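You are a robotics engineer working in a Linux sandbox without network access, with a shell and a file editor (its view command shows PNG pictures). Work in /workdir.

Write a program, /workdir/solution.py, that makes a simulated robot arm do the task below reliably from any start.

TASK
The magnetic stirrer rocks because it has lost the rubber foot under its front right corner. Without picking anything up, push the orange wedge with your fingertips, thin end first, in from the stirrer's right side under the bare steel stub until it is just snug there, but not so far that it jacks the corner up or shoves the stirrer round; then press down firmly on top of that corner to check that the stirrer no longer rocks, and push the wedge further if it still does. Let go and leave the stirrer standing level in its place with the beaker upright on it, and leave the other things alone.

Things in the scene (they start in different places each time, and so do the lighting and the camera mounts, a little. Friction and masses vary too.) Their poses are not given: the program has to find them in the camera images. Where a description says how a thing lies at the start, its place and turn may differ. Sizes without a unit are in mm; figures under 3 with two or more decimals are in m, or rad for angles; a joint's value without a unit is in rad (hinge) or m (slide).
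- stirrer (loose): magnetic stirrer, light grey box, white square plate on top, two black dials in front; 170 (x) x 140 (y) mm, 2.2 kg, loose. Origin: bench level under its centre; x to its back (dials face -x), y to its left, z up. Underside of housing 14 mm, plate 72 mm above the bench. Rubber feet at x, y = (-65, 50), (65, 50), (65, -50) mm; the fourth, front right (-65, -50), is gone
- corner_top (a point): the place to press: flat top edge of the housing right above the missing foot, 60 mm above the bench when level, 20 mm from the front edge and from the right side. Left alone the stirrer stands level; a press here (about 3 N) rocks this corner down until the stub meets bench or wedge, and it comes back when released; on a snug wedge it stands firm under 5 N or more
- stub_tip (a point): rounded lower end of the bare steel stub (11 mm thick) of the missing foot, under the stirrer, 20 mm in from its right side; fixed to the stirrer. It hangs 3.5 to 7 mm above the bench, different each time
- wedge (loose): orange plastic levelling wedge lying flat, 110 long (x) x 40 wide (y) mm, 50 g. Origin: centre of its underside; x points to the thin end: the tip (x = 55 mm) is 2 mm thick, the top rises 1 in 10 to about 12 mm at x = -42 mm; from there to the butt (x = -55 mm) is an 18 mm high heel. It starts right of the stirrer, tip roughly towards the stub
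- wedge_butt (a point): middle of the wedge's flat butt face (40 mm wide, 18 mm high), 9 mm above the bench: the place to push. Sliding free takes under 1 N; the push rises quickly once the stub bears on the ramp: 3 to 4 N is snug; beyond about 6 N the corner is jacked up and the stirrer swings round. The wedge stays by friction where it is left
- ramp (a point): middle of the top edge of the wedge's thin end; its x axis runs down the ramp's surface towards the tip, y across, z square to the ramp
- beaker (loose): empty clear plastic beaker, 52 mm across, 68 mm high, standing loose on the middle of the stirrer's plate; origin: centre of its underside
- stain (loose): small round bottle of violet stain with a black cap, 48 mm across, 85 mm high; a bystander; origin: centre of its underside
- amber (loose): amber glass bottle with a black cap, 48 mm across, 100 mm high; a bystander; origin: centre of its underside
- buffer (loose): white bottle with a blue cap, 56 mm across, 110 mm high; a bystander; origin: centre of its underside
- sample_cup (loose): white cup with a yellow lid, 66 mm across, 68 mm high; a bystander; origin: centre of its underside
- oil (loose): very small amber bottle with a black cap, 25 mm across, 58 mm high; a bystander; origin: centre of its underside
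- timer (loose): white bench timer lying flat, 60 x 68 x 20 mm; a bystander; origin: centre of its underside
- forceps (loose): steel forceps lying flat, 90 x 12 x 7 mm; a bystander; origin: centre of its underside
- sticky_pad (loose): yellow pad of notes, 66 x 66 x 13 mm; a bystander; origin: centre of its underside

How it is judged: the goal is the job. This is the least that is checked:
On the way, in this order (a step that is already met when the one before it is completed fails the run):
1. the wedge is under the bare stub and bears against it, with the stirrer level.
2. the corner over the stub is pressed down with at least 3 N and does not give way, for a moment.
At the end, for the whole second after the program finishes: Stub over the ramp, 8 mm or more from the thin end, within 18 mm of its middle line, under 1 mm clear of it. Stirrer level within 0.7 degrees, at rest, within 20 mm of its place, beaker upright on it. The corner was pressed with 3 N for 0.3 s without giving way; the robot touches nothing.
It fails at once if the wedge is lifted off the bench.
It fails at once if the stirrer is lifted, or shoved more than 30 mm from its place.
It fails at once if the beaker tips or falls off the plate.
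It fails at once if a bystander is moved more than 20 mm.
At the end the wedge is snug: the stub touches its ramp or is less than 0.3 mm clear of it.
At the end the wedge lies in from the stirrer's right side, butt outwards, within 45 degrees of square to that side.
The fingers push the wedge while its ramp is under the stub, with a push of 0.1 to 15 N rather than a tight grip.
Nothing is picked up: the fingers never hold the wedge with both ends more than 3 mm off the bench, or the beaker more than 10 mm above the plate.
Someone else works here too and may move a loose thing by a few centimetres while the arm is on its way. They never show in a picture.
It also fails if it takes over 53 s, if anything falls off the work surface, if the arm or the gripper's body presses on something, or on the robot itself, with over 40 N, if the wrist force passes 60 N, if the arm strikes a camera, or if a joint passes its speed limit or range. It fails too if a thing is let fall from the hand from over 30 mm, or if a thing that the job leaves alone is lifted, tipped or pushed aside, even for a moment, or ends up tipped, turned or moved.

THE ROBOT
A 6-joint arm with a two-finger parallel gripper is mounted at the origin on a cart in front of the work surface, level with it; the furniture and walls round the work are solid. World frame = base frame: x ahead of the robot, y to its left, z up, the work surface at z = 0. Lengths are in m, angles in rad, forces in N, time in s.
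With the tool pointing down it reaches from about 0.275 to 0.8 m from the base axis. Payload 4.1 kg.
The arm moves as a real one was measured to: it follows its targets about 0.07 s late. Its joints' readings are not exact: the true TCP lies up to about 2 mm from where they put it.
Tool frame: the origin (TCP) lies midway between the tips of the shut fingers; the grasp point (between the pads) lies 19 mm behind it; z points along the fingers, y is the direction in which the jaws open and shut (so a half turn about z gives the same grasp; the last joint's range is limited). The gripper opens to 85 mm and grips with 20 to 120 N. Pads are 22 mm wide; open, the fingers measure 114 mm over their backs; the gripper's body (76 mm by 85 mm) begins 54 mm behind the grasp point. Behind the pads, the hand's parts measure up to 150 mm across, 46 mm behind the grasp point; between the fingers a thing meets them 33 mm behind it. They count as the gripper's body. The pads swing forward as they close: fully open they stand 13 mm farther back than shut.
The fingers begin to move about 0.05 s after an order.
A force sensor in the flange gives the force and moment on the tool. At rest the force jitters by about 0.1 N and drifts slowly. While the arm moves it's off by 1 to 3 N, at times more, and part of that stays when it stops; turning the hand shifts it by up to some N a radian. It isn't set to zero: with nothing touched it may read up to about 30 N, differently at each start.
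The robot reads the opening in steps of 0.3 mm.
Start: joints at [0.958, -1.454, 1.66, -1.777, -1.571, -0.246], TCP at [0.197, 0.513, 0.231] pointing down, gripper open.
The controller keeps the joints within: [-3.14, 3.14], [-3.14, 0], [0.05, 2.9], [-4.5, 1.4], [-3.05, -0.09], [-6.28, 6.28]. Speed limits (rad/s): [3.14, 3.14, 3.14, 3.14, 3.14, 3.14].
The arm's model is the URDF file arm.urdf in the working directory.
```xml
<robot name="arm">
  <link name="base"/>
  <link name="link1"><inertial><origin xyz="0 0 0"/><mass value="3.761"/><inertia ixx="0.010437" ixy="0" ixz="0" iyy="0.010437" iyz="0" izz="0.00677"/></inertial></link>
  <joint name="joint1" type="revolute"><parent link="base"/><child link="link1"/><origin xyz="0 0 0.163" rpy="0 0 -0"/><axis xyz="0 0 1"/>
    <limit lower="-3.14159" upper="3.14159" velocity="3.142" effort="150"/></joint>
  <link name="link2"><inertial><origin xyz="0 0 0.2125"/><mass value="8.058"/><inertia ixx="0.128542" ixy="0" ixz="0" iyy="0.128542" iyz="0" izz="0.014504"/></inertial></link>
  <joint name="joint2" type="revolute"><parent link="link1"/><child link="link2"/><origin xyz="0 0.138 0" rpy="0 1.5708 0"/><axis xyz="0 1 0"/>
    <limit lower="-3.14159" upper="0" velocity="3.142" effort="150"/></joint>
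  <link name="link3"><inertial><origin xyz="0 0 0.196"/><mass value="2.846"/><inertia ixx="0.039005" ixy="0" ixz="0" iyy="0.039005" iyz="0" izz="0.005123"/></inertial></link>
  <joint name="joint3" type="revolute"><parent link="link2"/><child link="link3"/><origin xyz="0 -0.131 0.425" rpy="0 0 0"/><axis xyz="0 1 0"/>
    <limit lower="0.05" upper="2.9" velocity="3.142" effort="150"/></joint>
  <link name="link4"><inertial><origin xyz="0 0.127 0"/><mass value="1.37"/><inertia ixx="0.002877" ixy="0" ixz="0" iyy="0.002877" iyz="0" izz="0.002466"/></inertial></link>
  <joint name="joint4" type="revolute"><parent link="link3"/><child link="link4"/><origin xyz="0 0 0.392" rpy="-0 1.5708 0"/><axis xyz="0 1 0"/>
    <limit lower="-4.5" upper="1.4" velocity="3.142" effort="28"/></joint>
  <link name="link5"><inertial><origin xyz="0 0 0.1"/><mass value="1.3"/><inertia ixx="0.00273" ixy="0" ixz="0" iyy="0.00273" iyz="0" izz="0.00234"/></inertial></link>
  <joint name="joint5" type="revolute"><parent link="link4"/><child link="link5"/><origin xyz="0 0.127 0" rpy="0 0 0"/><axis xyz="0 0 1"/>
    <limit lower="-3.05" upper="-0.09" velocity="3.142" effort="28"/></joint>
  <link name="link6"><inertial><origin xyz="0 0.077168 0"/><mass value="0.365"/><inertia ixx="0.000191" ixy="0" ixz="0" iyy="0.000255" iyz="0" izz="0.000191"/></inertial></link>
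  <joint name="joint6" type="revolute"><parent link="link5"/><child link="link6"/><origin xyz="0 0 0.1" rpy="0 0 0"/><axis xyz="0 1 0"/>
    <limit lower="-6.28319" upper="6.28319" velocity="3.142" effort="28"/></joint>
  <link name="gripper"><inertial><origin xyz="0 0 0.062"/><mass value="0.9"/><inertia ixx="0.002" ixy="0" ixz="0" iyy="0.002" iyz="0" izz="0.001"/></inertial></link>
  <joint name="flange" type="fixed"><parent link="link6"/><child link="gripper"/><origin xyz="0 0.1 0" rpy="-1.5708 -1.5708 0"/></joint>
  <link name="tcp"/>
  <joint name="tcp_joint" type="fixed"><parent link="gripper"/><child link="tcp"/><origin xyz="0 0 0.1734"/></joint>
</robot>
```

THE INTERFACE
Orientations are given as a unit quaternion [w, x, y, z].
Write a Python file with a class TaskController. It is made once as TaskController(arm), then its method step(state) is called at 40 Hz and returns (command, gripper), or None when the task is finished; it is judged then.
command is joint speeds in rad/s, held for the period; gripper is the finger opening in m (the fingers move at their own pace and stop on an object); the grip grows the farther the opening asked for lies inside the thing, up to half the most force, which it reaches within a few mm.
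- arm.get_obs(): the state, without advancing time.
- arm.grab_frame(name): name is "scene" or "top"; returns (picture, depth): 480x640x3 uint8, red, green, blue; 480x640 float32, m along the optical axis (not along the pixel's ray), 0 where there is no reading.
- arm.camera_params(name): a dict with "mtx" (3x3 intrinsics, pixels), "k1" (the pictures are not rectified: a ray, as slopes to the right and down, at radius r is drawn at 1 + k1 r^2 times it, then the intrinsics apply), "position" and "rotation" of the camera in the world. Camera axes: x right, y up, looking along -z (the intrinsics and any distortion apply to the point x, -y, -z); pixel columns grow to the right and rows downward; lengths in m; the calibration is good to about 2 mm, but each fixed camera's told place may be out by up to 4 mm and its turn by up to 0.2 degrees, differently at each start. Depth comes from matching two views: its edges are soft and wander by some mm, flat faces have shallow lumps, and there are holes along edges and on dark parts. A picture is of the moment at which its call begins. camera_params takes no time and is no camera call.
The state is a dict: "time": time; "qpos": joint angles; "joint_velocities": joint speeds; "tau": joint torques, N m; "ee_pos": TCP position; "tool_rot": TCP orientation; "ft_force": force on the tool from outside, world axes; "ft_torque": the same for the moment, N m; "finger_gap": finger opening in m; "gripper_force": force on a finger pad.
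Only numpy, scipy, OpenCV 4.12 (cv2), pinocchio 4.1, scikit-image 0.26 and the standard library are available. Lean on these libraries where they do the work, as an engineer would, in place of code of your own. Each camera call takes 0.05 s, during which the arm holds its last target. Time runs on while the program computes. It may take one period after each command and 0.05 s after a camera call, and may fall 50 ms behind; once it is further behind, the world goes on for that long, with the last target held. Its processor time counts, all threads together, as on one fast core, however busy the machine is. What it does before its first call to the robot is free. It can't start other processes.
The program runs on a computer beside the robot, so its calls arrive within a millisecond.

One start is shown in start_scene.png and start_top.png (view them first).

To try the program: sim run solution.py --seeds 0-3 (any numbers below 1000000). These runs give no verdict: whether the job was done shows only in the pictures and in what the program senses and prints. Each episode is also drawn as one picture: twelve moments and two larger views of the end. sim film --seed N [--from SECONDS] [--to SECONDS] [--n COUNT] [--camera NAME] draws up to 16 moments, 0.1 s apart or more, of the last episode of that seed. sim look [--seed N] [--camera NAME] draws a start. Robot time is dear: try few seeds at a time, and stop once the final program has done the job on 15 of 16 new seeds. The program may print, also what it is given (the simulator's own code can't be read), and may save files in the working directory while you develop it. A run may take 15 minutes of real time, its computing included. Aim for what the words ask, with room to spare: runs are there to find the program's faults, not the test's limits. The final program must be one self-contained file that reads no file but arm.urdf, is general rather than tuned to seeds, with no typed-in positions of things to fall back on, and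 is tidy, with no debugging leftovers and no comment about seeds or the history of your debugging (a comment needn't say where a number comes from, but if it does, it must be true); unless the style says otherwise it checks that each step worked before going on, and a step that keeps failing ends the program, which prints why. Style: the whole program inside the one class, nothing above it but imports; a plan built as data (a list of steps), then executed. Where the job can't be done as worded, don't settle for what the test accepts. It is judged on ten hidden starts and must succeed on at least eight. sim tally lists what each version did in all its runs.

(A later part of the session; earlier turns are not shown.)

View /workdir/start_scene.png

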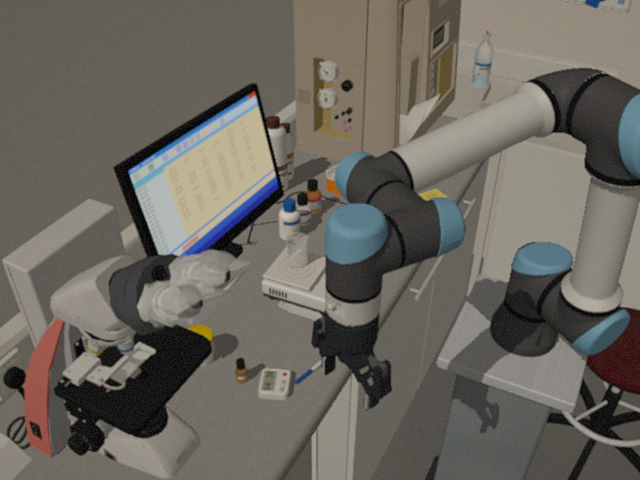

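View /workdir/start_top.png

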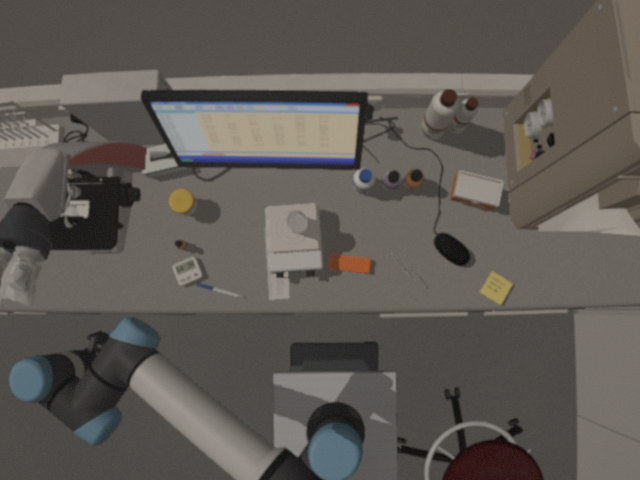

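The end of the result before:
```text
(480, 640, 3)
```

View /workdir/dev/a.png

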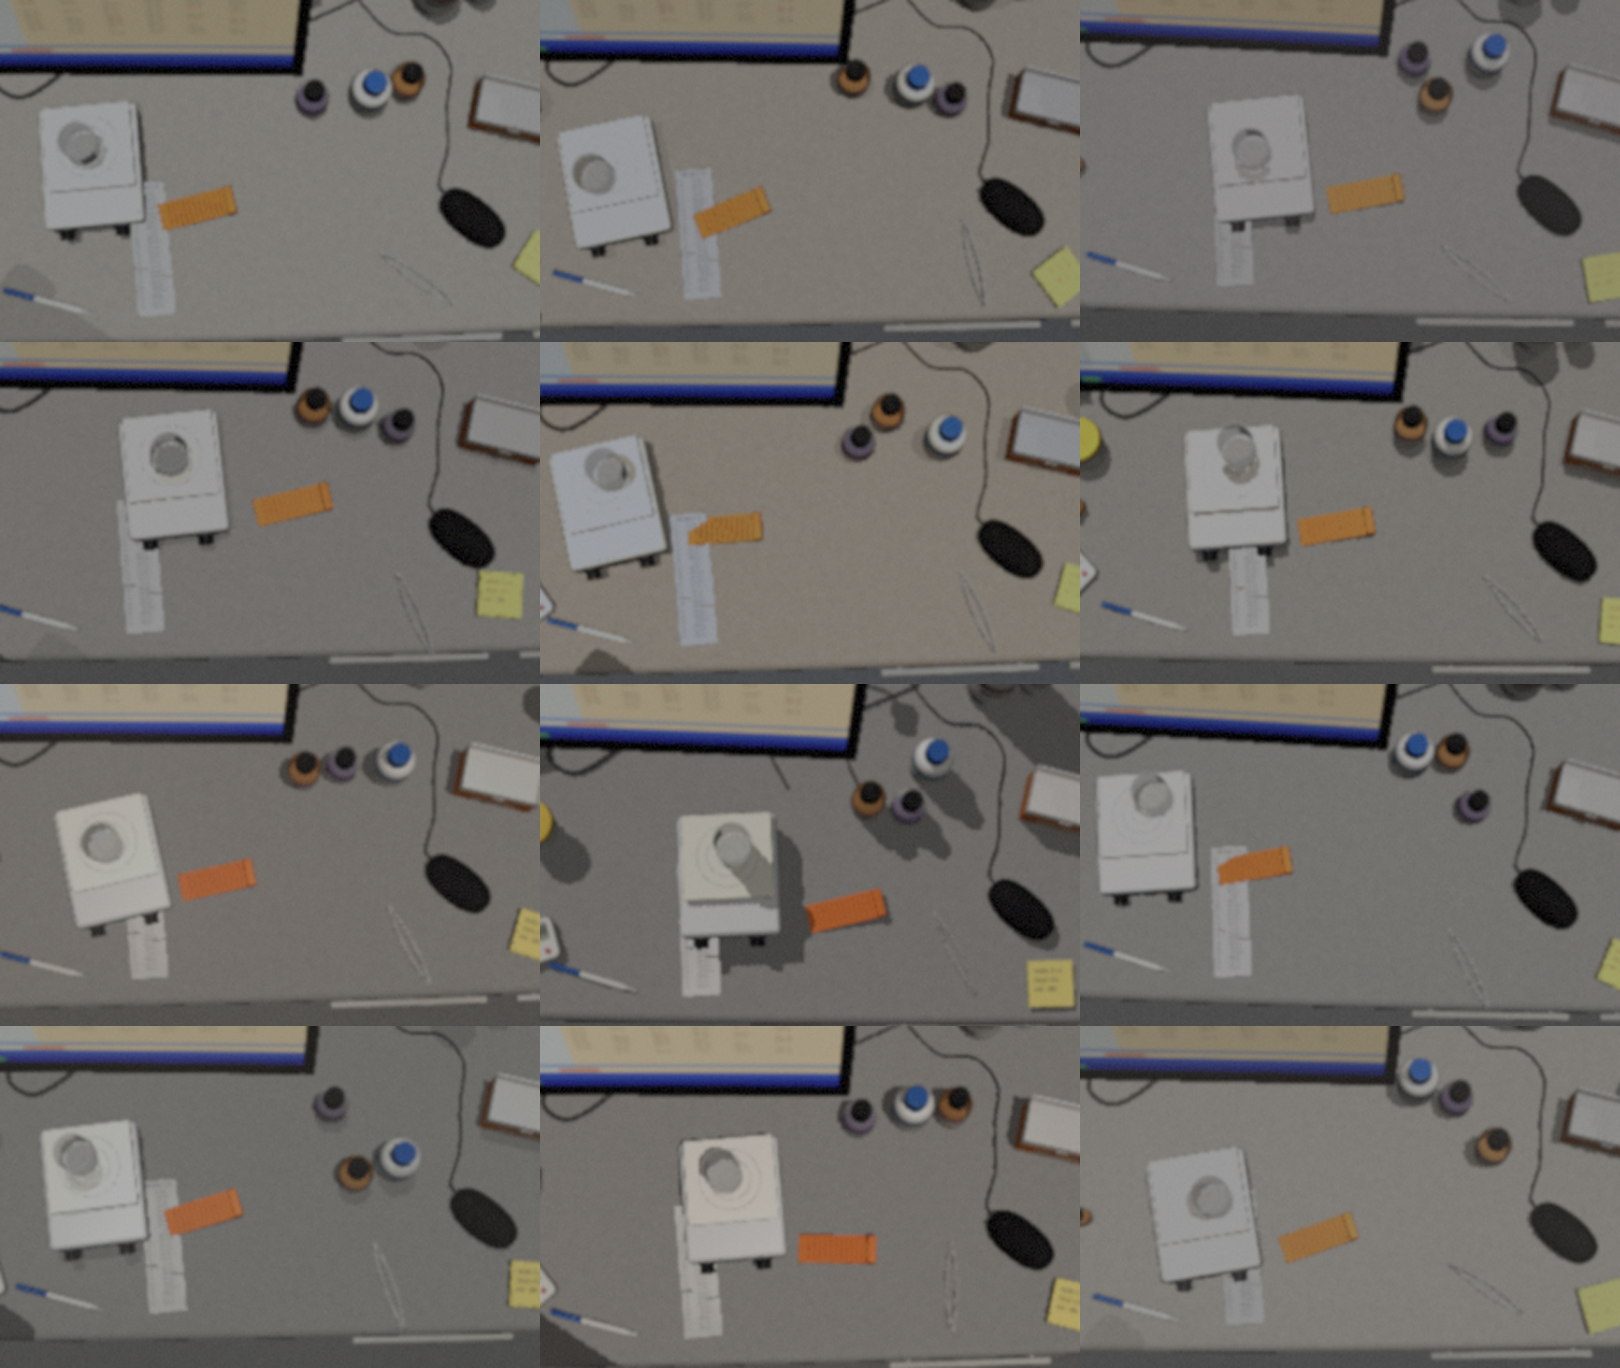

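```bash
cd /workdir; cat > solution.py <<'E'
import cv2
import numpy as np
import pinocchio as pin
from scipy.optimize import least_squares
from scipy.spatial.transform import Rotation


class TaskController:
    """Pushes the wedge under the stirrer's bare stub, then presses the corner to check it.

    The top camera gives the poses (x, y, yaw) of stirrer and wedge on the bench; the force
    sensor tells when the wedge is snug and whether the corner gives way. Every action is a
    generator that yields one (joint speeds, finger opening) per control period.
    """

    class StepFailed(Exception):
        """A step's check did not pass; the message says why."""

    DT = 0.025
    UP = np.array([0.0, 0.0, 1.0])
    MAX_FAILURES = 3
    LATEST_STEP_START = 47.0

    # The things, in their own frames.
    STIRRER_HALF = np.array([0.085, 0.070])
    HOUSING_TOP = 0.060
    STUB = np.array([-0.065, -0.050])
    WEDGE_HALF = np.array([0.055, 0.020])
    HEEL_FRONT = -0.042
    HEEL_TOP = 0.018

    # The hand. It leans back from the wedge, which keeps it off the stirrer and out of the view.
    LEAN = np.radians(15)
    PAD_HALF = 0.011
    OPEN_GAP = 0.064
    GUIDE_GAP = 0.0404  # just wider than the wedge: the pads steer it without gripping
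    PUSH_GAP = 0.016  # two fingertips apart on the butt keep the wedge straight
    TRAVEL_Z, CLEAR_Z, GUIDE_Z, PUSH_Z = 0.20, 0.035, 0.0055, 0.0105
    STANDOFF = 0.010
    BUMP_FORCE = 12.0

    # The job.
    MAX_SKEW = np.radians(10)
    AIM_TOLERANCE = 0.004
    MIN_DEPTH, MAX_DEPTH = 0.008, 0.072  # of the stub along the ramp, from the thin end
    PUSH_SPEED = 0.006
    SNUG_FORCE = 3.3
    PRESS_SPEED = 0.0025
    TOUCH_FORCE, FIRM_FORCE = 1.5, 6.0
    MAX_GIVE = 0.0004

    def __init__(self, arm):
        self.arm = arm
        self.model = pin.buildModelFromUrdf("arm.urdf")
        self.data = self.model.createData()
        self.tcp = self.model.getFrameId("tcp")

        self.camera = arm.camera_params("top")
        self.camera_rot = Rotation.from_quat(np.roll(self.camera["rotation"], -1)).as_matrix()
        self.rays = self._pixel_rays()

        self.state = arm.get_obs()
        self.joints = np.array(self.state["qpos"])
        self.pos, self.rot = self._tool_pose(self.joints)
        self.gap = self.OPEN_GAP

        self.stirrer = self.wedge = None
        self.hand_offset = np.zeros(2)  # a place as the arm has it, less the same as the camera has it
        self.snug_force = self.SNUG_FORCE

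        # Each step: its name, its action, and the step to resume from if its check fails.
        plan = [
            ("survey", self._survey, "survey"),
            ("approach", self._approach, "approach"),
            ("straddle", self._straddle, "approach"),
            ("aim", self._aim, "approach"),
            ("get behind", self._get_behind, "approach"),
            ("slide in", self._slide_in, "approach"),
            ("push snug", self._push_snug, "get behind"),
            ("inspect", self._inspect, "approach"),
            ("press corner", self._press_corner, "get behind"),
            ("withdraw", self._withdraw, "approach"),
        ]
        self.commands = self._execute(plan)

    def step(self, state):
        self.state = state
        return next(self.commands, None)

    def _execute(self, plan):
        names = [name for name, _, _ in plan]
        failures = dict.fromkeys(names, 0)
        index = 0
        while index < len(plan):
            name, action, resume = plan[index]
            if self.state["time"] > self.LATEST_STEP_START and index < len(plan) - 1:
                print(f"Giving up: no time left for '{name}'.")
                break
            try:
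                yield from action()
                index += 1
            except self.StepFailed as reason:
                failures[name] += 1
                print(f"'{name}' failed: {reason}.")
                if failures[name] == self.MAX_FAILURES:
                    print(f"Giving up: '{name}' keeps failing.")
                    break
                index = names.index(resume)
        else:
            print("Done: the wedge is snug and the corner stands firm.")
            return
        yield from self._rise(0.12)

    def _require(self, condition, reason):
        if not condition:
            raise self.StepFailed(reason)

    # ------------------------------------------------------------------ steps

    def _survey(self):
        yield from self._wait(0.05)
        self._look()

    def _approach(self):
        """Hovers behind the wedge, where the camera sees all of it, and looks again."""
        yield from self._rise(0.10)
        self.gap = self.OPEN_GAP
        hover_x = -self.WEDGE_HALF[0] - 0.015
        if np.linalg.norm(self.pos[:2] - self.wedge[:2]) > 0.15:
            yield from self._move(self._by_wedge(hover_x, self.TRAVEL_Z), self._push_attitude(), speed=0.28)
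        yield from self._move(self._by_wedge(hover_x, 0.08), self._push_attitude())
        self._look()

    def _straddle(self):
        """Brings a fingertip loosely against each side of the heel."""
        yield from self._move(self._by_wedge(self.HEEL_FRONT, self.CLEAR_Z), self._push_attitude())
        self._confirm_unmoved()
        yield from self._lower_to(self.GUIDE_Z)
        self._confirm_unmoved()
        yield from self._set_gap(self.GUIDE_GAP, 0.6)
        self._require(self.state["finger_gap"] < self.GUIDE_GAP + 0.002, "the fingers are blocked")
        self._look()
        sideways = self._to_local(self.wedge, self.pos[:2])[1]
        self._require(abs(sideways) < 0.012, "the wedge is not between the fingers")
        self.hand_offset = self._turn(self.wedge[2]) @ [0.0, sideways]

    def _aim(self):
        """Nudges the wedge along the bench until its middle line runs through the stub."""
        for _ in range(4):
            stub = self._to_world(self.stirrer, self.STUB)
            heel = self._to_world(self.wedge, [self.HEEL_FRONT, 0.0])
            forward, left = (stub - heel) @ self._turn(self.stirrer[2] + np.pi / 2)
            skew = np.clip(np.arctan2(left, forward), -self.MAX_SKEW, self.MAX_SKEW)
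            line = np.array([*stub, self.stirrer[2] + np.pi / 2 + skew])
            turn = self._wrap(line[2] - self.wedge[2])
            if abs(self._stub_on_wedge()[1]) < self.AIM_TOLERANCE and abs(turn) < np.radians(4):
                return
            shift = self._to_world(line, [self._to_local(line, heel)[0], 0.0]) - heel
            yield from self._move(self.pos + [*shift, 0.0], pin.exp3(turn * self.UP) @ self.rot,
                                  speed=0.04, turn_speed=0.25)
            self._look()
        raise self.StepFailed("the wedge does not come into line with the stub")

    def _get_behind(self):
        """Sets the fingertips down just behind the butt."""
        if self.gap == self.GUIDE_GAP:
            yield from self._set_gap(self.GUIDE_GAP + 0.010, 0.15)
        yield from self._rise(self.CLEAR_Z)
        self.gap = self.PUSH_GAP
        behind = -self.WEDGE_HALF[0] - self.PAD_HALF - self.STANDOFF
        if self.pos[2] > self.HOUSING_TOP:
            yield from self._rise(0.095)
            yield from self._move(self._by_wedge(behind, self.pos[2]), self._push_attitude())
        yield from self._move(self._by_wedge(behind, self.CLEAR_Z), self._push_attitude())
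        self._confirm_unmoved()
        yield from self._lower_to(self.PUSH_Z)

    def _slide_in(self):
        """Pushes the wedge freely until its thin end is at the stub."""
        free_run = -self._stub_on_wedge()[0]
        if free_run > 0:
            yield from self._move(self.pos + (self.STANDOFF + free_run) * self._push_direction(), speed=0.03)
            self._look()
        depth, sideways = self._stub_on_wedge()
        self._require(depth > -0.012, "the wedge did not go with the fingers")
        self._require(abs(sideways) < 0.010, f"the wedge runs {sideways * 1e3:.0f} mm wide of the stub")

    def _push_snug(self):
        """Pushes until the ramp bears on the stub.

        The sensor's zero wanders as the arm moves, so the push is checked at rest, as the drop
        in force when the fingers ease off, and is topped up if it falls short.
        """
        direction = self._push_direction()
        behind_butt = -self._to_local(self.wedge, self.pos[:2])[0] - self.WEDGE_HALF[0] - self.PAD_HALF
        limit = self.pos @ direction + behind_butt + self.MAX_DEPTH - self._stub_on_wedge()[0]
        free = yield from self._resting_force()
        for _ in range(3):
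            pushes = [0.0] * 6
            while np.mean(pushes[-6:]) < self.snug_force:
                self._require(self.pos @ direction < limit, "the wedge is fully in and has met no stub")
                yield self._command(self.pos + self.PUSH_SPEED * self.DT * direction, self.rot)
                pushes.append((free - self.state["ft_force"]) @ direction)
                self._require(pushes[-1] < self.BUMP_FORCE, "the wedge is blocked")
            loaded = yield from self._resting_force()
            yield from self._move(self.pos - 0.002 * direction, speed=0.006)
            free = yield from self._resting_force()
            push = (free - loaded) @ direction
            print(f"Wedge pushed in with {push:.1f} N.")
            if push > self.snug_force - 0.4:
                return
        raise self.StepFailed("the push does not build up")

    def _inspect(self):
        """Lifts the fingers off and checks that the ramp is under the stub and the stirrer in place."""
        before = self.stirrer
        yield from self._move(self.pos - 0.008 * self._push_direction())
        yield from self._rise(0.095)
        self.gap = 0.0
        self._look()
        self._require(self._moved(before, self.stirrer) < 0.010, "the stirrer has shifted")
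        self._check_seated()

    def _press_corner(self):
        """Presses on the corner and measures how far it sinks between a touch and a firm press."""
        corner = np.array([*(self._to_world(self.stirrer, self.STUB) + self.hand_offset), self.HOUSING_TOP])
        # The flat of the hand faces the beaker, to leave it the most room.
        inward = self.stirrer[2] + np.arctan2(-self.STUB[1], -self.STUB[0])
        yield from self._move(corner + 0.035 * self.UP, self._attitude(inward, 0.0), turn_speed=0.9)
        yield from self._move(corner + 0.006 * self.UP, speed=0.06)
        free = yield from self._resting_force()
        press, touch_z = 0.0, self.state["ee_pos"][2]
        while press < self.FIRM_FORCE:
            self._require(self.pos[2] > self.HOUSING_TOP - 0.010, "the corner offers no resistance")
            yield self._command(self.pos - self.PRESS_SPEED * self.DT * self.UP, self.rot)
            press = (self.state["ft_force"] - free)[2]
            if press < self.TOUCH_FORCE:
                touch_z = self.state["ee_pos"][2]
        give = touch_z - self.state["ee_pos"][2]
        yield from self._wait(0.5)
        held = ((yield from self._resting_force()) - free)[2]
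        yield from self._move(corner + 0.004 * self.UP, speed=0.01)
        print(f"Corner pressed with {held:.1f} N; it gave {give * 1e3:.2f} mm.")
        self._require(abs(touch_z - self.HOUSING_TOP) < 0.005, "the fingers did not land on the corner")
        if give > self.MAX_GIVE or held < 0.8 * self.FIRM_FORCE:
            self.snug_force += 0.4
            raise self.StepFailed("the stirrer still rocks")

    def _withdraw(self):
        yield from self._rise(0.11)
        yield from self._move(self._by_wedge(-0.08, 0.15), self._push_attitude(), turn_speed=0.9)
        self._look()
        self._check_seated()

    def _confirm_unmoved(self):
        stirrer, wedge = self.stirrer, self.wedge
        self._look()
        self._require(self._moved(stirrer, self.stirrer) < 0.005, "the stirrer has been moved")
        self._require(self._moved(wedge, self.wedge) < 0.005, "the wedge has been moved")

    def _check_seated(self):
        depth, sideways = self._stub_on_wedge()
        print(f"Stub {depth * 1e3:.0f} mm up the ramp, {sideways * 1e3:.0f} mm off its middle line.")
        self._require(depth > self.MIN_DEPTH and abs(sideways) < 0.014, "the stub is not over the ramp")

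    # --------------------------------------------------------------- geometry

    @staticmethod
    def _turn(angle):
        return np.array([[np.cos(angle), -np.sin(angle)], [np.sin(angle), np.cos(angle)]])

    @staticmethod
    def _wrap(angle):
        return (angle + np.pi) % (2 * np.pi) - np.pi

    def _to_world(self, pose, points):
        return np.asarray(points) @ self._turn(pose[2]).T + pose[:2]

    def _to_local(self, pose, points):
        return (np.asarray(points) - pose[:2]) @ self._turn(pose[2])

    def _moved(self, before, after):
        """The larger of the shift and of what the turn does at half a wedge's length."""
        return max(np.linalg.norm(after[:2] - before[:2]),
                   self.WEDGE_HALF[0] * abs(self._wrap(after[2] - before[2])))

    def _stub_on_wedge(self):
        """How far the stub is up the ramp from the thin end, and how far left of the middle line."""
        x, y = self._to_local(self.wedge, self._to_world(self.stirrer, self.STUB))
        return self.WEDGE_HALF[0] - x, y

    def _by_wedge(self, x, z):
        """The TCP position over the wedge's middle line."""
        return np.array([*(self._to_world(self.wedge, [x, 0.0]) + self.hand_offset), z])

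    @staticmethod
    def _attitude(yaw, lean):
        """The tool pointing down and, by `lean`, towards `yaw`, with the jaws across that direction."""
        return Rotation.from_euler("ZYX", [yaw, -lean, np.pi]).as_matrix()

    def _push_attitude(self):
        return self._attitude(self.wedge[2], self.LEAN)

    def _push_direction(self):
        return np.cross(self.UP, self.rot[:, 1])

    # ----------------------------------------------------------------- motion

    def _tool_pose(self, joints):
        pin.framesForwardKinematics(self.model, self.data, joints)
        frame = self.data.oMf[self.tcp]
        return frame.translation.copy(), frame.rotation.copy()

    def _command(self, pos, rot):
        """The command that takes the arm's target to a nearby pose in one period."""
        joints = self.joints.copy()
        for _ in range(3):
            now_pos, now_rot = self._tool_pose(joints)
            jacobian = pin.computeFrameJacobian(self.model, self.data, joints, self.tcp, pin.LOCAL_WORLD_ALIGNED)
            joints += np.linalg.solve(jacobian, np.r_[pos - now_pos, pin.log3(rot @ now_rot.T)])
        speeds = (joints - self.joints) / self.DT
        speeds /= max(1.0, np.max(np.abs(speeds) / (0.8 * self.model.velocityLimit)))
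        self.joints = self.joints + speeds * self.DT
        self.pos, self.rot = pos, rot
        return speeds, self.gap

    def _wait(self, seconds):
        for _ in range(round(seconds / self.DT)):
            yield self._command(self.pos, self.rot)

    def _move(self, pos, rot=None, speed=0.15, turn_speed=0.6, guarded=True):
        """A smooth straight move at the given mean speeds; a guarded one stops at a bump."""
        start_pos, start_rot, start_force = self.pos, self.rot, self.state["ft_force"]
        turn = np.zeros(3) if rot is None else pin.log3(rot @ start_rot.T)
        distance = np.linalg.norm(pos - start_pos)
        seconds = max(distance / speed, np.linalg.norm(turn) / turn_speed, 2.5 * np.sqrt(distance), 0.25)
        bumps = 0
        for u in np.linspace(0.0, 1.0, int(seconds / self.DT) + 1)[1:]:
            u = u ** 3 * (10 - 15 * u + 6 * u ** 2)
            yield self._command(start_pos + u * (pos - start_pos), pin.exp3(u * turn) @ start_rot)
            bumped = np.linalg.norm(self.state["ft_force"] - start_force) > self.BUMP_FORCE
            bumps = bumps + 1 if bumped else 0
            self._require(not guarded or bumps < 2, "the hand has bumped into something")
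        yield from self._wait(0.1)

    def _rise(self, z):
        if self.pos[2] < z - 0.001:
            yield from self._move(np.array([*self.pos[:2], z]), guarded=False)

    def _lower_to(self, z):
        yield from self._move(np.array([*self.pos[:2], z]), speed=0.035)

    def _set_gap(self, gap, seconds):
        for self.gap in np.linspace(self.gap, gap, round(seconds / self.DT)):
            yield from self._wait(self.DT)
        yield from self._wait(0.2)

    def _resting_force(self):
        yield from self._wait(0.1)
        readings = []
        for command in self._wait(0.2):
            yield command
            readings.append(self.state["ft_force"])
        return np.mean(readings, axis=0)

    # ------------------------------------------------------------- perception

    def _pixel_rays(self):
        """For each pixel, its ray in world axes, scaled to unit depth."""
        pixels = np.mgrid[:640, :480].T.astype(np.float32)
        distortion = np.array([self.camera["k1"], 0.0, 0.0, 0.0])
        slopes = cv2.undistortPoints(pixels.reshape(-1, 1, 2), self.camera["mtx"], distortion).reshape(pixels.shape)
        return (np.dstack([slopes * [1, -1], -np.ones((480, 640))]) @ self.camera_rot.T).astype(np.float32)

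    def _on_plane(self, rays, z):
        """Where rays meet the level z."""
        origin = self.camera["position"]
        return origin[:2] + rays[..., :2] * (z - origin[2]) / rays[..., 2:]

    def _sample(self, image, xy, z):
        """The image's values at a grid of world points."""
        points = np.dstack([xy, np.broadcast_to(z, xy.shape[:2])])
        local = (points - self.camera["position"]) @ self.camera_rot
        slopes = local[..., :2] * [1, -1] / -local[..., 2:]
        slopes *= 1 + self.camera["k1"] * np.sum(slopes ** 2, axis=-1, keepdims=True)
        pixels = slopes * np.diag(self.camera["mtx"])[:2] + self.camera["mtx"][:2, 2]
        return cv2.remap(image, pixels.astype(np.float32), None, cv2.INTER_LINEAR)

    def _look(self):
        """Updates both poses: rough ones from height and colour, refined on the picture's edges."""
        picture, depth = self.arm.grab_frame("top")
        red, green, blue = cv2.split(picture.astype(np.float32))
        depth = cv2.medianBlur(depth, 5)
        heights = np.where(depth > 0, np.float32(self.camera["position"][2]) + self.rays[..., 2] * depth, 0)
        sparse = heights[::8, ::8]
        heights -= np.median(sparse[(np.abs(sparse) < 0.025) & (sparse != 0)])
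        orange = (red - blue > 0.45 * red) & (red - green > 0.12 * red) & (red > 25)
        patches = [patch for patch, height in self._blobs(orange, self.rays, heights) if height < 0.05]

        for rough in self._rough_stirrers(heights):
            if self._rough_wedge(patches, rough) is None:
                continue
            stirrer = self._fit_outline(green, rough, self._stirrer_outline(), heights)
            wedge = None if stirrer is None else self._rough_wedge(patches, stirrer)
            if wedge is not None:
                wedge = self._fit_outline(red - blue, wedge, self._wedge_outline(wedge, stirrer), heights)
            if wedge is not None:
                self.stirrer, self.wedge = stirrer, wedge
                return
        raise self.StepFailed("the stirrer with the wedge on its right is not to be seen")

    @staticmethod
    def _blobs(mask, rays, heights):
        """The rays and the median height of each connected part of a mask."""
        count, labels, stats, _ = cv2.connectedComponentsWithStats(mask.astype(np.uint8))
        for label in range(1, count):
            left, top, width, height, area = stats[label]
            if 80 < area < 2000:
                window = np.s_[top:top + height, left:left + width]
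                inside = labels[window] == label
                yield rays[window][inside], np.median(heights[window][inside])

    def _rough_stirrers(self, heights):
        """The last known pose, then every raised box of the stirrer's size, both ways round."""
        if self.stirrer is not None:
            yield self.stirrer
        heights, rays = heights[::2, ::2], self.rays[::2, ::2]
        raised = ((heights > 0.035) & (heights < 0.17)).astype(np.uint8)
        raised = cv2.morphologyEx(raised, cv2.MORPH_CLOSE, np.ones((3, 3), np.uint8))
        raised = cv2.morphologyEx(raised, cv2.MORPH_OPEN, cv2.getStructuringElement(cv2.MORPH_ELLIPSE, (13, 13)))
        for blob, _ in self._blobs(raised, rays, heights):
            centre, size, angle = cv2.minAreaRect(self._on_plane(blob, self.HOUSING_TOP).astype(np.float32))
            if np.abs(np.sort(size)[::-1] - 2 * self.STIRRER_HALF).max() < 0.03:
                yaw = np.radians(angle + 90 * (size[0] < size[1]))
                yield np.array([*centre, yaw])
                yield np.array([*centre, self._wrap(yaw + np.pi)])

    def _rough_wedge(self, patches, stirrer):
        """The pose of a wedge-wide orange patch on the stirrer's right, or None."""
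        square = stirrer[2] + np.pi / 2
        for patch in patches:
            points = self._on_plane(patch, self.HEEL_TOP / 2).astype(np.float32)
            centre, _, angle = cv2.minAreaRect(points)
            pose = np.array([*centre, square + self._wrap(4 * (np.radians(angle) - square)) / 4])
            length, width = np.ptp(self._to_local(pose, points), axis=0)
            x, y = self._to_local(stirrer, centre)
            beside = abs(x - self.STUB[0]) < 0.10 and -0.25 < y < -self.STIRRER_HALF[1]
            if beside and abs(width - 2 * self.WEDGE_HALF[1]) < 0.010 and 0.02 < length < 0.125:
                # Measure from the butt if the stirrer covers the tip; else from the tip, as the hand may cover the butt.
                covered = self._behind_stirrer(self._to_world(pose, [length / 2, 0.0]), stirrer, 0.006)
                shift = (self.WEDGE_HALF[0] - length / 2) * (1 if covered else -1)
                return np.array([*self._to_world(pose, [shift, 0.0]), pose[2]])
        return None

    def _behind_stirrer(self, xy, stirrer, margin):
        """Whether points on the bench are under the stirrer or hidden by it."""
        origin = self.camera["position"]
        at_top = xy + (origin[:2] - xy) * self.HOUSING_TOP / origin[2]
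        inside = np.abs(self._to_local(stirrer, [xy, at_top])) < self.STIRRER_HALF + margin
        return inside.all(axis=-1).any(axis=0)

    def _stirrer_outline(self):
        """Rows of x, y, z and outward normal along the top, whose rounded sides look a little narrower."""
        a, b = self.STIRRER_HALF - [0.0, 0.0015]
        sides = [(x, s * b, self.HOUSING_TOP, 0, s) for x in np.linspace(-0.85, 0.85, 16) * a for s in (-1, 1)]
        ends = [(s * a, y, self.HOUSING_TOP, s, 0) for y in np.linspace(-0.8, 0.8, 14) * b for s in (-1, 1)]
        return np.array(sides + ends)

    def _wedge_outline(self, wedge, stirrer):
        """The same for the part of the wedge that the stirrer does not cover."""
        a, b = self.WEDGE_HALF
        sides = [(x, s * b, 0.002 + 0.1 * (a - x), 0, s) for x in np.linspace(-0.9, 0.9, 24) * a for s in (-1, 1)]
        ends = [(s * a, y, z, s, 0) for y in np.linspace(-0.7, 0.7, 7) * b for s, z in ((1, 0.002), (-1, self.HEEL_TOP))]
        outline = np.array(sides + ends)
        return outline[~self._behind_stirrer(self._to_world(wedge, outline[:, :2]), stirrer, 0.006)]

    def _fit_outline(self, signal, pose, outline, heights):
        """The pose that lays the outline on the edges where `signal` falls off, or None if none does."""
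        points, z, normals = outline[:, :2], outline[:, 2:3], outline[:, 3:]
        for reach in (0.008, 0.005):
            offsets = np.arange(-reach, reach + 1e-6, 0.0005)
            lines = self._to_world(pose, points[:, None] + offsets[:, None] * normals[:, None])
            fall = -np.gradient(cv2.GaussianBlur(self._sample(signal, lines, z), (9, 1), 2.0), axis=1)
            strength = fall.max(axis=1)
            weights = np.clip(fall - 0.6 * strength[:, None], 1e-9, None)
            edges = np.sum(lines * weights[..., None], axis=1) / weights.sum(axis=1, keepdims=True)
            in_view = self._sample(heights, lines, z).max(axis=1) < z[:, 0] + 0.06
            found = in_view & (strength > 0.2 * np.percentile(strength, 80))
            if found.sum() < 8:
                return None

            def misfit(candidate):
                return np.sum((self._to_local(candidate, edges) - points) * normals, axis=1)

            # The slight pull to the rough pose holds any direction that has no edge in view.
            start = pose
            pose = least_squares(lambda p: np.r_[misfit(p)[found], 0.02 * (p - start)[:2]], start,
                                 loss="cauchy", f_scale=0.001, x_scale=[1, 1, 20], max_nfev=12).x
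        matched = found & (np.abs(misfit(pose)) < 0.0025)
        for facing in (normals[:, 0] != 0, normals[:, 1] != 0):
            if np.sum(matched & facing) < 0.5 * np.sum(in_view & facing):
                return None
        return pose
E
cat > dev/t2.py <<'E'
import sys,time,pickle,glob;sys.path.insert(0,'.')
import numpy as np
from solution import TaskController as T
np.set_printoptions(precision=1,suppress=True,linewidth=200)
class A:
    def __init__(s,cam): s.cam=cam
    def camera_params(s,n): return s.cam
    def get_obs(s): return {'qpos':np.array([0.958,-1.454,1.66,-1.777,-1.571,-0.246])}
    def grab_frame(s,n): return s.f
S=[1e3,1e3,57.3]
for n in sys.argv[1:]:
    log,frames,cam=pickle.load(open(n,'rb'));a=A(cam);t=time.process_time();c=T(a);print(n,time.process_time()-t)
    for f in frames:
        a.f=f[2];t=time.process_time()
        try: c._look()
        except T.StepFailed as e: print(f[0],e);continue
        t=time.process_time()-t
        ref=c.stirrer.copy(),c.wedge.copy();out=[]
        for d in ([.006,0,0],[0,.01,0],[.02,0,0],[0,.03,.05],[0,-.013,0],[-.043,0,0],None):
            c.stirrer=None if d is None else ref[0]+d
            try: c._look();out.append(c._moved(ref[0],c.stirrer)*1e3)
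            except T.StepFailed: out.append(-1)
        c.stirrer,c.wedge=ref
        print(f[0],c.stirrer*S,c.wedge*S,np.array(c._stub_on_wedge())*1e3,round(t,3),np.array(out))
E
python3 dev/t2.py dev/e_*.pkl
```

```text
dev/e_136965.pkl 0.0746134329999999
start [512.3 237.8  13.8] [479.6  86.6 104.8] [-33.9  -4.4] 0.051 [0.1 0.9 0.  0.  0.  0.  0. ]
high [512.3 237.7  13.9] [479.9  85.5 104.8] [-34.8  -4.4] 0.036 [0.1 1.  0.  0.  0.  0.  0. ]
low [512.3 237.6  13.9] [479.9  85.6 104.7] [-34.8  -4.2] 0.029 [0.1 0.8 0.  0.  0.  0.  0. ]
down [512.3 237.7  13.9] [480.   85.6 104.8] [-34.8  -4.3] 0.024 [0.  1.  0.  0.  3.6 0.  0. ]
closed [512.4 237.6  13.9] [479.9  85.7 104.8] [-34.6  -4.4] 0.035 [0.1 0.9 0.  0.  0.  0.  0. ]
turned [512.3 237.7  13.9] [479.9  85.6 104.6] [-34.8  -4.2] 0.031 [0.  1.  0.1 0.1 3.4 0.1 0.1]
turned [512.3 237.7  13.8] [480.   85.7 103.8] [-34.9  -2.7] 0.023 [0.1 0.9 0.  0.  0.  0.  0. ]
behind [512.3 237.7  13.9] [479.6  86.4 103.5] [-33.9  -2.4] 0.033 [0.1 0.9 0.  0.  0.  0.  0. ]
fast [512.4 237.8  13.9] [471.2 121.7 103.8] [ 2.2 -2.7] 0.027 [0.  0.9 0.  0.  3.7 0.  0. ]
hold [512.5 238.1  13.8] [463.4 150.6 105.1] [31.8 -4.2] 0.03 [0.  0.9 0.  0.  3.6 0.  0. ]
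back [512.5 238.2  13.8] [463.6 150.5 105. ] [31.5 -3.9] 0.032 [0.  0.9 0.  0.  3.6 0.  0. ]
dev/e_137255.pkl 0.06629832900000032
start [527.7 188.1   2.6] [482.2  39.9  93.9] [-41.2  10.7] 0.038 [0.1 0.  0.  0.  3.8 0.  0. ]
high [527.7 188.    2.7] [482.2  39.8  93.8] [-41.2  10.8] 0.031 [0.  1.6 0.  0.  3.7 0.  0. ]
low [527.6 188.    2.7] [482.2  40.   93.8] [-41.   10.9] 0.03 [0.1 0.  0.  0.  3.7 0.  0. ]
down [527.8 187.9   2.7] [482.2  40.   93.9] [-40.8  10.6] 0.03 [0.  0.1 0.1 0.1 3.7 0.1 0.1]
closed [527.7 188.    2.7] [484.1  40.5  96.2] [-41.    8.6] 0.03 [0.1 1.4 0.  0.  3.7 0.  0. ]
turned [527.8 188.    2.7] [484.1  40.4  96.2] [-41.1   8.6] 0.031 [0.1 0.  0.  0.  3.8 0.  0. ]
turned [527.8 188.    2.7] [501.9  38.9  72.2] [-25.4  64.3] 0.029 [0.  0.  0.  0.  3.7 0.  0. ]
behind [527.7 187.9   2.6] [501.8  38.8  72.1] [-25.3  64.5] 0.029 [0.  1.7 0.  0.  3.7 0.  0. ]
fast [527.7 187.9   2.7] [499.6  64.2  83.2] [-11.1  42.6] 0.028 [0.1 1.4 0.  0.  3.7 0.  0. ]
hold [527.7 187.9   2.7] [494.9 128.6 113.2] [37.4 24.9] 0.026 [0.  0.1 0.1 0.1 3.7 0.1 0.1]
back [527.7 188.    2.7] [495.  128.7 113. ] [37.6 25. ] 0.018 [0.  0.  0.  0.  3.6 0.  0. ]
dev/e_139629.pkl 0.05705306499999985
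start [507.8  50.4   4. ] [ 460.7 -113.1   88.6] [-53.8  16.8] 0.039 [0.1 1.9 0.  0.  0.  0.  0. ]
high [507.9  50.5   4. ] [ 460.7 -113.2   88.6] [-53.8  16.8] 0.031 [0.  1.9 0.  0.  0.  0.  0. ]
low [507.9  50.4   4. ] [ 460.6 -113.1   88.5] [-53.7  16.9] 0.021 [0.1 1.9 0.  0.  0.  0.  0. ]
down [507.9  50.5   4. ] [ 460.7 -113.    88.7] [-53.7  16.6] 0.032 [0.  1.9 0.  0.  0.  0.  0. ]
closed [507.9  50.4   4. ] [ 462.8 -112.9   91.3] [-54.3  13.8] 0.031 [0.  1.9 0.  0.  0.  0.  0. ]
turned [507.9  50.4   4. ] [ 462.7 -112.7   91.3] [-54.   13.8] 0.033 [0.1 1.9 0.  0.  0.  0.  0. ]
turned [507.9  50.5   4. ] [ 459.6 -112.7   95.5] [-54.5   2.7] 0.03 [0.1 1.9 0.  0.  0.  0.  0. ]
behind [507.9  50.5   4. ] [ 459.6 -112.9   95.2] [-54.7   3.1] 0.032 [0.1 1.9 0.  0.  0.  0.  0. ]
fast [507.9  50.4   4. ] [455.2 -60.1  95.1] [-1.6  3.7] 0.03 [0.  2.  0.  0.  1.3 0.  0. ]
hold [507.8  51.2   3.7] [451.  -16.6  95.5] [40.8  3.5] 0.032 [0.  2.1 0.  0.  0.  0.  0. ]
back [507.8  51.2   3.6] [450.8 -16.9  95.9] [40.5  3.1] 0.028 [0.  2.1 0.  0.  0.  0.  0. ]
```

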